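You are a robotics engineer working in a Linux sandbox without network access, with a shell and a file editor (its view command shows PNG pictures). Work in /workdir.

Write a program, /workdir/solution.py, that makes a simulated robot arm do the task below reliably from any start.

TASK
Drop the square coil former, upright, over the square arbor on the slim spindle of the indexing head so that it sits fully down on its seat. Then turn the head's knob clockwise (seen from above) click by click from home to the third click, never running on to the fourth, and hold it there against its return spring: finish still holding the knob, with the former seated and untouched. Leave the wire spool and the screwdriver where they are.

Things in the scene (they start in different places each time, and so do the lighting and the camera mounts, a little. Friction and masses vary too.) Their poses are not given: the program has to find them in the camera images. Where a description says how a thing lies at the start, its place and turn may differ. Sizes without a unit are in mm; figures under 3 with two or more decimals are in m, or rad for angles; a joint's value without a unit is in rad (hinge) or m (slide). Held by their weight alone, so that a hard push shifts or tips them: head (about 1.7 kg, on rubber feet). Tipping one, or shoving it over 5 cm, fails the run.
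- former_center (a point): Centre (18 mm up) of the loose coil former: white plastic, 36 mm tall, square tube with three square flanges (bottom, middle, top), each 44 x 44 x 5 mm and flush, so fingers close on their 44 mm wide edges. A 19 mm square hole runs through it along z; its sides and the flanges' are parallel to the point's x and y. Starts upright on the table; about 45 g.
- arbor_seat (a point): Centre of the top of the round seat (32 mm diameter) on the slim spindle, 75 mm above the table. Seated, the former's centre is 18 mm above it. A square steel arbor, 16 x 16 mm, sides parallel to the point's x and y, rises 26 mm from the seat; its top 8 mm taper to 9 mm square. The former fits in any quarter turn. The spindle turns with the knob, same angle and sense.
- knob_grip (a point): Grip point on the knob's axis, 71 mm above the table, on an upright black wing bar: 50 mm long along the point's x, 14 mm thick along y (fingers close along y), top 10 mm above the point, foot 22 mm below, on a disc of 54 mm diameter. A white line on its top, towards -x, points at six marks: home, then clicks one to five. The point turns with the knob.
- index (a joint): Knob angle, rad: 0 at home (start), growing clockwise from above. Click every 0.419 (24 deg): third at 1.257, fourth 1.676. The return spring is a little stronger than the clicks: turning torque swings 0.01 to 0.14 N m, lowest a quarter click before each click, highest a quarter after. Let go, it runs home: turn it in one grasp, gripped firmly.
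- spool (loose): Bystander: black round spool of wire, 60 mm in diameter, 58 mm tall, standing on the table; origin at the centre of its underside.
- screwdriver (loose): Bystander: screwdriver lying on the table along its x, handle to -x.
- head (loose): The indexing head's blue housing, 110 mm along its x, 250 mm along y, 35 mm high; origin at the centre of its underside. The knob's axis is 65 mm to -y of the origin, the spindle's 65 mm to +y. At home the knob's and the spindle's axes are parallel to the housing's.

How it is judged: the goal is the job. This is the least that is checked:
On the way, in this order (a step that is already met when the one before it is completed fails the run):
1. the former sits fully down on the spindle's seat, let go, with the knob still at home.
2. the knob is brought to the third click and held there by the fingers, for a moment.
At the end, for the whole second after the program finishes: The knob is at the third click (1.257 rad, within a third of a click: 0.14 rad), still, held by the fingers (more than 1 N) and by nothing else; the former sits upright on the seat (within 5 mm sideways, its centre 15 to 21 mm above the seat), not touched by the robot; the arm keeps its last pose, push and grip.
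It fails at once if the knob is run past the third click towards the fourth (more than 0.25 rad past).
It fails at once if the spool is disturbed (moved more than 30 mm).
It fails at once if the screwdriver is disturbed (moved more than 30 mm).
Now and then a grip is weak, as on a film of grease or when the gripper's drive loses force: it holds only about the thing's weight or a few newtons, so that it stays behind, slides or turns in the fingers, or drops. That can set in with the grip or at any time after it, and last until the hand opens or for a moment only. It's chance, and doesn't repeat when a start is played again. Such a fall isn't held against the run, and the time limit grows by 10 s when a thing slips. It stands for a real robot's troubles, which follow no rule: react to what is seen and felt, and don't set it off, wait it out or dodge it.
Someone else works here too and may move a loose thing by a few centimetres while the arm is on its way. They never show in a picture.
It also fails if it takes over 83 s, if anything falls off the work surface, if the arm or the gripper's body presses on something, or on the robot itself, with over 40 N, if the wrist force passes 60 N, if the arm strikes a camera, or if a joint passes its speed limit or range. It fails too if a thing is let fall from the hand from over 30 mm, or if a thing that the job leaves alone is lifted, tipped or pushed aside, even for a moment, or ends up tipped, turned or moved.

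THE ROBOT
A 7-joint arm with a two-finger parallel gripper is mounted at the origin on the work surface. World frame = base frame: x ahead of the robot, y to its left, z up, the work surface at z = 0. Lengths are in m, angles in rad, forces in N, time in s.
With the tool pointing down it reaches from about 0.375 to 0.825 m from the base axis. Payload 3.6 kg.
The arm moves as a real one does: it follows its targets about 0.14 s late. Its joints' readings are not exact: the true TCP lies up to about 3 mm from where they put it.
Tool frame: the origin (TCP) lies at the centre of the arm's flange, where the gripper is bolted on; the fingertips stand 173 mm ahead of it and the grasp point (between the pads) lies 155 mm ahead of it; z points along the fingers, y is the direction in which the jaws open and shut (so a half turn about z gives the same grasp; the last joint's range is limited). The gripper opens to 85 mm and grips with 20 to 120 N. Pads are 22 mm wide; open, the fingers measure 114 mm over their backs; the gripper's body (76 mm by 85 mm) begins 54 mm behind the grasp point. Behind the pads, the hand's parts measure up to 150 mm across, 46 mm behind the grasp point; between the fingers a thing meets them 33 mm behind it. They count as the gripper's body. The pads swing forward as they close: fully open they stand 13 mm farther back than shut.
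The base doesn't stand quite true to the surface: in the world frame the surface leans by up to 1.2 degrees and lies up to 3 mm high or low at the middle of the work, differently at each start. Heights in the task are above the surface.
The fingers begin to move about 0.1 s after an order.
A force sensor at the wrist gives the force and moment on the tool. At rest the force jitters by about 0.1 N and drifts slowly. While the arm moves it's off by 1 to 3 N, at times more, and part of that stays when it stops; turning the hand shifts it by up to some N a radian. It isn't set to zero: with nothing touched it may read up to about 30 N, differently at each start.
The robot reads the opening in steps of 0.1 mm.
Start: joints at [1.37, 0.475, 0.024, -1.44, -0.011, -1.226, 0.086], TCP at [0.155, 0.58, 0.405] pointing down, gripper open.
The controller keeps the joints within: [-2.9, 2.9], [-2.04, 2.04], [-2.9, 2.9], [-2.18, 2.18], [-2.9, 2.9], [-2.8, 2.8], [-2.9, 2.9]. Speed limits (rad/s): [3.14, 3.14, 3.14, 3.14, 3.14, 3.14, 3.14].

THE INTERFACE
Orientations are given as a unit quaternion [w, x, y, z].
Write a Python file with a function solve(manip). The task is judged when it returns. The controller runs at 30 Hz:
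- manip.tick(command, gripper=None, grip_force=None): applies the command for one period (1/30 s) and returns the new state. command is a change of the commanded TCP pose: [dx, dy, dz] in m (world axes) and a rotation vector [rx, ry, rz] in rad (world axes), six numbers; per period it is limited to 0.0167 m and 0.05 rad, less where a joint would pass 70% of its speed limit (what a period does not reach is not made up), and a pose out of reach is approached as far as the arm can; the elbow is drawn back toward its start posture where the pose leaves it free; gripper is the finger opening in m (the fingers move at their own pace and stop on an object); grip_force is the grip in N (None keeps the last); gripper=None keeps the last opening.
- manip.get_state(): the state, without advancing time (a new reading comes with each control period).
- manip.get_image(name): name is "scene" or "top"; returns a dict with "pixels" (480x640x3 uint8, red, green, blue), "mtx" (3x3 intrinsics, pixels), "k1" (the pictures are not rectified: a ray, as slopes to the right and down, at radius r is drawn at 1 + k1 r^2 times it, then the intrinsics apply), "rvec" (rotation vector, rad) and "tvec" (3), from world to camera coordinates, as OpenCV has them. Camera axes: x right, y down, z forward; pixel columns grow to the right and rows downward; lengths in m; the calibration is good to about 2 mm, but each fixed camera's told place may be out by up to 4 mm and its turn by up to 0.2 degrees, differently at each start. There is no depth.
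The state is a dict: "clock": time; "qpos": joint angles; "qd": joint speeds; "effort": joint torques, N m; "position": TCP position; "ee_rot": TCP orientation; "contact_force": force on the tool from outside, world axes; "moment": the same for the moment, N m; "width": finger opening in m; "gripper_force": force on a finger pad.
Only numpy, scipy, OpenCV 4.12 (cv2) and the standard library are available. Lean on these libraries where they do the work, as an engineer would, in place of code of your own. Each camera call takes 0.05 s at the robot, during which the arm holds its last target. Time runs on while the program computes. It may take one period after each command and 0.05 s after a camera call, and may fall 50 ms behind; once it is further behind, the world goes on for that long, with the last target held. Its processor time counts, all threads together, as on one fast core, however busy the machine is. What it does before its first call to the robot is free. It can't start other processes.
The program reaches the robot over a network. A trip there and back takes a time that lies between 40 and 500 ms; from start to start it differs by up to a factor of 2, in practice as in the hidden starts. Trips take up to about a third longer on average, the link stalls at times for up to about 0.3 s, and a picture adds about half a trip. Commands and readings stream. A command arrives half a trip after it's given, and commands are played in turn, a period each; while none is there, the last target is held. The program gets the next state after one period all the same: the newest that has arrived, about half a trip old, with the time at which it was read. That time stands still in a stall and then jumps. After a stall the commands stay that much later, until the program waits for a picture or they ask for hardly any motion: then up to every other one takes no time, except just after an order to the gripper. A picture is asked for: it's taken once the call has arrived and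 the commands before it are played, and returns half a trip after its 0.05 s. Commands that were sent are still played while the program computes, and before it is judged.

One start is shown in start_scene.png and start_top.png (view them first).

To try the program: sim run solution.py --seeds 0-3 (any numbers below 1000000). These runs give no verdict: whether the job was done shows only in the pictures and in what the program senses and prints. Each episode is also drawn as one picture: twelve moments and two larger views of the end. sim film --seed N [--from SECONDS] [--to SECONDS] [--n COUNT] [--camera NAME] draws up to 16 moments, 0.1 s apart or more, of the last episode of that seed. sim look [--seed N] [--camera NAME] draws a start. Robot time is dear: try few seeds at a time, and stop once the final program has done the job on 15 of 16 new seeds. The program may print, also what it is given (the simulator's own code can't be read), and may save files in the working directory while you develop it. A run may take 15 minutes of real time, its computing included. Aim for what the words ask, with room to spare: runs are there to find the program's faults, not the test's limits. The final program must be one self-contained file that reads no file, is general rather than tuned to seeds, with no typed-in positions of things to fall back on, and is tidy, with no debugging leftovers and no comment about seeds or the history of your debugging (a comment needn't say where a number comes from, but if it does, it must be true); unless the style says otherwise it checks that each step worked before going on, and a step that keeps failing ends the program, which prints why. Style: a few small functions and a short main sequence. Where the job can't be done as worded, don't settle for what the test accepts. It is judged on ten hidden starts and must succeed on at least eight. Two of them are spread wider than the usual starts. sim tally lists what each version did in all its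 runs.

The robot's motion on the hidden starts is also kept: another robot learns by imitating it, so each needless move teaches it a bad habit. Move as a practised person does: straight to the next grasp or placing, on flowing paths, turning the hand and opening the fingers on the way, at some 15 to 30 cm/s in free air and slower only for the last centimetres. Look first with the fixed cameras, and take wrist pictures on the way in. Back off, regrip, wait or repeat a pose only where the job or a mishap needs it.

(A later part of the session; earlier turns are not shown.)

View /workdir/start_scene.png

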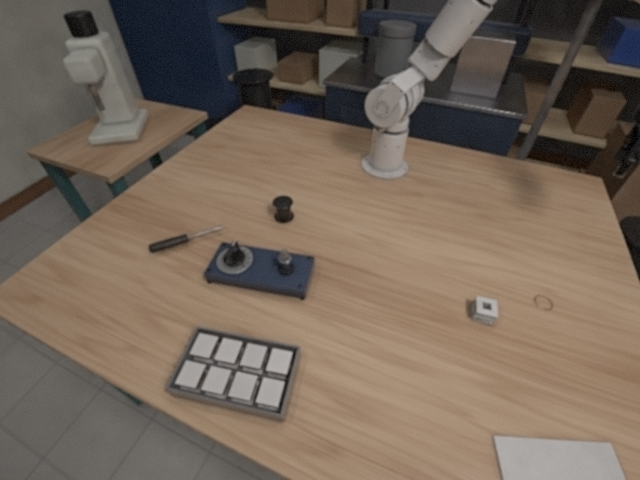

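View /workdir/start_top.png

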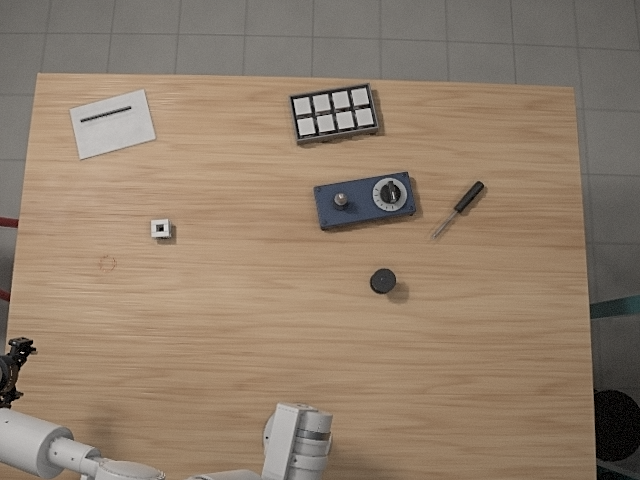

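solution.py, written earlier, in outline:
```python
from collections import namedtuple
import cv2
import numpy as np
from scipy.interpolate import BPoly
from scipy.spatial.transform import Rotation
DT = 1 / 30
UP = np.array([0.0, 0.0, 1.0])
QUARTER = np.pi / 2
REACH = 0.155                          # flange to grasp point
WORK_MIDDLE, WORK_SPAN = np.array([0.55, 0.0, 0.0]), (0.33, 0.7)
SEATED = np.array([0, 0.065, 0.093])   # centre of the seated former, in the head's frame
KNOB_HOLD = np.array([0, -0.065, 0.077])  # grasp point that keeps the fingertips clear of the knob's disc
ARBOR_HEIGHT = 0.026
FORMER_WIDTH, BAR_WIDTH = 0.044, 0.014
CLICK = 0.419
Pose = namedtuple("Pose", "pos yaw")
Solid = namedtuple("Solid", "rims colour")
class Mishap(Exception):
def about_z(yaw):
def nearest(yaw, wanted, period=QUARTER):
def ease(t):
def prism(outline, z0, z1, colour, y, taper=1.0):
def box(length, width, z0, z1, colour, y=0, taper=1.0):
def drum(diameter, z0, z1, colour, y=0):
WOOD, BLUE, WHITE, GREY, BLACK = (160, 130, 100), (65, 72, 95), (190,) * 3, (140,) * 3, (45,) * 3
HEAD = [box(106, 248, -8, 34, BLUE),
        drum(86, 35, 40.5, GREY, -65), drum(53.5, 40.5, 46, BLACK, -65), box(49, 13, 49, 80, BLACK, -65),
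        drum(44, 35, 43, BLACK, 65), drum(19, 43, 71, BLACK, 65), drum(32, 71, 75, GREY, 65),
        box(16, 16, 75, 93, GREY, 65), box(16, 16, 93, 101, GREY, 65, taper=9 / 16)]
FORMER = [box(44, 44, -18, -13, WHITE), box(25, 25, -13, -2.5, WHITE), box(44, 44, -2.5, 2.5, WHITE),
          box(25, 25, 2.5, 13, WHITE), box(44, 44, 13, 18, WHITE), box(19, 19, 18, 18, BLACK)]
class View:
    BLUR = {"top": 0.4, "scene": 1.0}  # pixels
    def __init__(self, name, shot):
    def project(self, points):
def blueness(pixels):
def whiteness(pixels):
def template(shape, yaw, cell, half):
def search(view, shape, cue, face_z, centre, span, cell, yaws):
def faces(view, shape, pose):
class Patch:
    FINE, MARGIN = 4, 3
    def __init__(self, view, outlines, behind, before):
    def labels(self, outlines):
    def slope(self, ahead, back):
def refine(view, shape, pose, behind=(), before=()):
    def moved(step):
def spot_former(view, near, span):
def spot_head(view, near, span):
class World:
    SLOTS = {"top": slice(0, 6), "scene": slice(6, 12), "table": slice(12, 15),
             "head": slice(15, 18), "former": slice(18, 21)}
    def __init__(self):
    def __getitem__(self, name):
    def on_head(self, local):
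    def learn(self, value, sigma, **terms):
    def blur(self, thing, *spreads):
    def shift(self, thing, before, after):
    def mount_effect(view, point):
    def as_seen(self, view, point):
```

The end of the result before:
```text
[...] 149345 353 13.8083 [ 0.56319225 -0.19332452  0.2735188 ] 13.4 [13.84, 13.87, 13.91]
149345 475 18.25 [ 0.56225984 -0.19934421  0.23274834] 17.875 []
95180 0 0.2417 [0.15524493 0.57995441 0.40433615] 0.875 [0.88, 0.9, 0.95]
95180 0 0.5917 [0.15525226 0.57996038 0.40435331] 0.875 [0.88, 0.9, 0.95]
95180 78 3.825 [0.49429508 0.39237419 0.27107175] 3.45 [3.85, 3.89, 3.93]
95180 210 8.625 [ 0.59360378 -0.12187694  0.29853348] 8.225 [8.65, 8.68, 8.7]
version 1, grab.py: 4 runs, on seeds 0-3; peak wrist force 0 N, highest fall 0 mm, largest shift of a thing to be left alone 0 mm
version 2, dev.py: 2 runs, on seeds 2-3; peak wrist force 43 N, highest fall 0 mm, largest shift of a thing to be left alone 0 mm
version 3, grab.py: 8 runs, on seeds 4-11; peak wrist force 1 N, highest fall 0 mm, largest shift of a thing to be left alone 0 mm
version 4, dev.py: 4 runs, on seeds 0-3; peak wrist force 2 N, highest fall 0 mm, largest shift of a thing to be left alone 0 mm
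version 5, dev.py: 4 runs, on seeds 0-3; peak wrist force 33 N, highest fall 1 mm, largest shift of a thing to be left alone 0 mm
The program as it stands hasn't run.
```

```bash
cd /workdir; mkdir -p old; cp data/r_* old/; cat > t9.py <<'E'
from solution import *
import solution,pickle,sys
np.set_printoptions(precision=1,suppress=True,linewidth=200,floatmode='fixed',sign=' ')
solution.print=lambda *a:None
def hand(st):
    a=Arm.__new__(Arm);a.state=st;return a.hand()
def pic(v,sh,p,b=(),f=()):
    P=Patch(v,faces(v,sh,p),b,f); a=np.zeros((*P.size[::-1],3));c=a.copy();a[P.used]=P.seen+110;c[P.used]=P.seen+110+P.error.reshape(-1,3)
    o=np.zeros((50,90,3),np.uint8);c=np.hstack([a,c]).clip(0,255)[:50,:90];o[:c.shape[0],:c.shape[1]]=c;return o
rows=[]
for k in (199222,22971,149345):
    log,shots=pickle.load(open(f'old/r_{k}.pkl','rb')); V=[View(s[0],s[1]) for s in shots]
    class A: look=staticmethod(lambda n:V[n=='scene'])
    w=survey(A); H=w.in_scene['head']; s=H.pos+about_z(H.yaw)@SEATED
    sc,p=search(V[4],FORMER,whiteness,.018,s,.02,.0025,[H.yaw]); b=faces(V[4],HEAD,H); p=refine(V[4],FORMER,p,b)
    rel=[l for l in log if l[1]==.064][0][3]; h=hand(shots[3][3]); g=Pose(p.pos+h.pos-hand(rel).pos,h.yaw)
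    pads = sorted(([box(22, 9, -15, 30, BLACK, y)] for y in (-26.5, 26.5)), key=lambda p: (about_z(h.yaw) @ p[0].rims.mean((0, 1))) @ (V[3].eye - h.pos))
    hh=Pose(g.pos+.008*UP,h.yaw); B,F=b+faces(V[3],pads[0],hh),faces(V[3],pads[1],hh)
    q=refine(V[3],FORMER,g,B,F)
    print(k,round(sc,2),'seated-head',(p.pos-s)*1e3,'inhand-seated',(q.pos-g.pos)*1e3,'head KF resid',(lambda a:V[1].eye+(a-V[1].eye)*(H.pos[2]-V[1].eye[2])/(a-V[1].eye)[2]-H.pos)(w.as_seen(V[1],w['head']))*1e3)
    rows.append(np.hstack([pic(V[4],FORMER,p,b),pic(V[3],FORMER,q,B,F)]))
cv2.imwrite('pics/a.png',cv2.resize(np.vstack(rows),None,fx=8,fy=8,interpolation=cv2.INTER_CUBIC)[...,::-1])
E
python3 t9.py
```

View /workdir/pics/a.png

```text
199222 0.82 seated-head [-0.2 -2.1  0.0] inhand-seated [-2.8  0.5  0.0] head KF resid [ 0.0  0.3  0.0]
22971 0.87 seated-head [-0.6 -1.4  0.0] inhand-seated [-0.8 -3.4  0.0] head KF resid [-0.3 -0.1  0.0]
149345 0.7 seated-head [ 0.6  0.8  0.0] inhand-seated [-3.3 -0.9  0.0] head KF resid [-0.1 -0.3  0.0]
```

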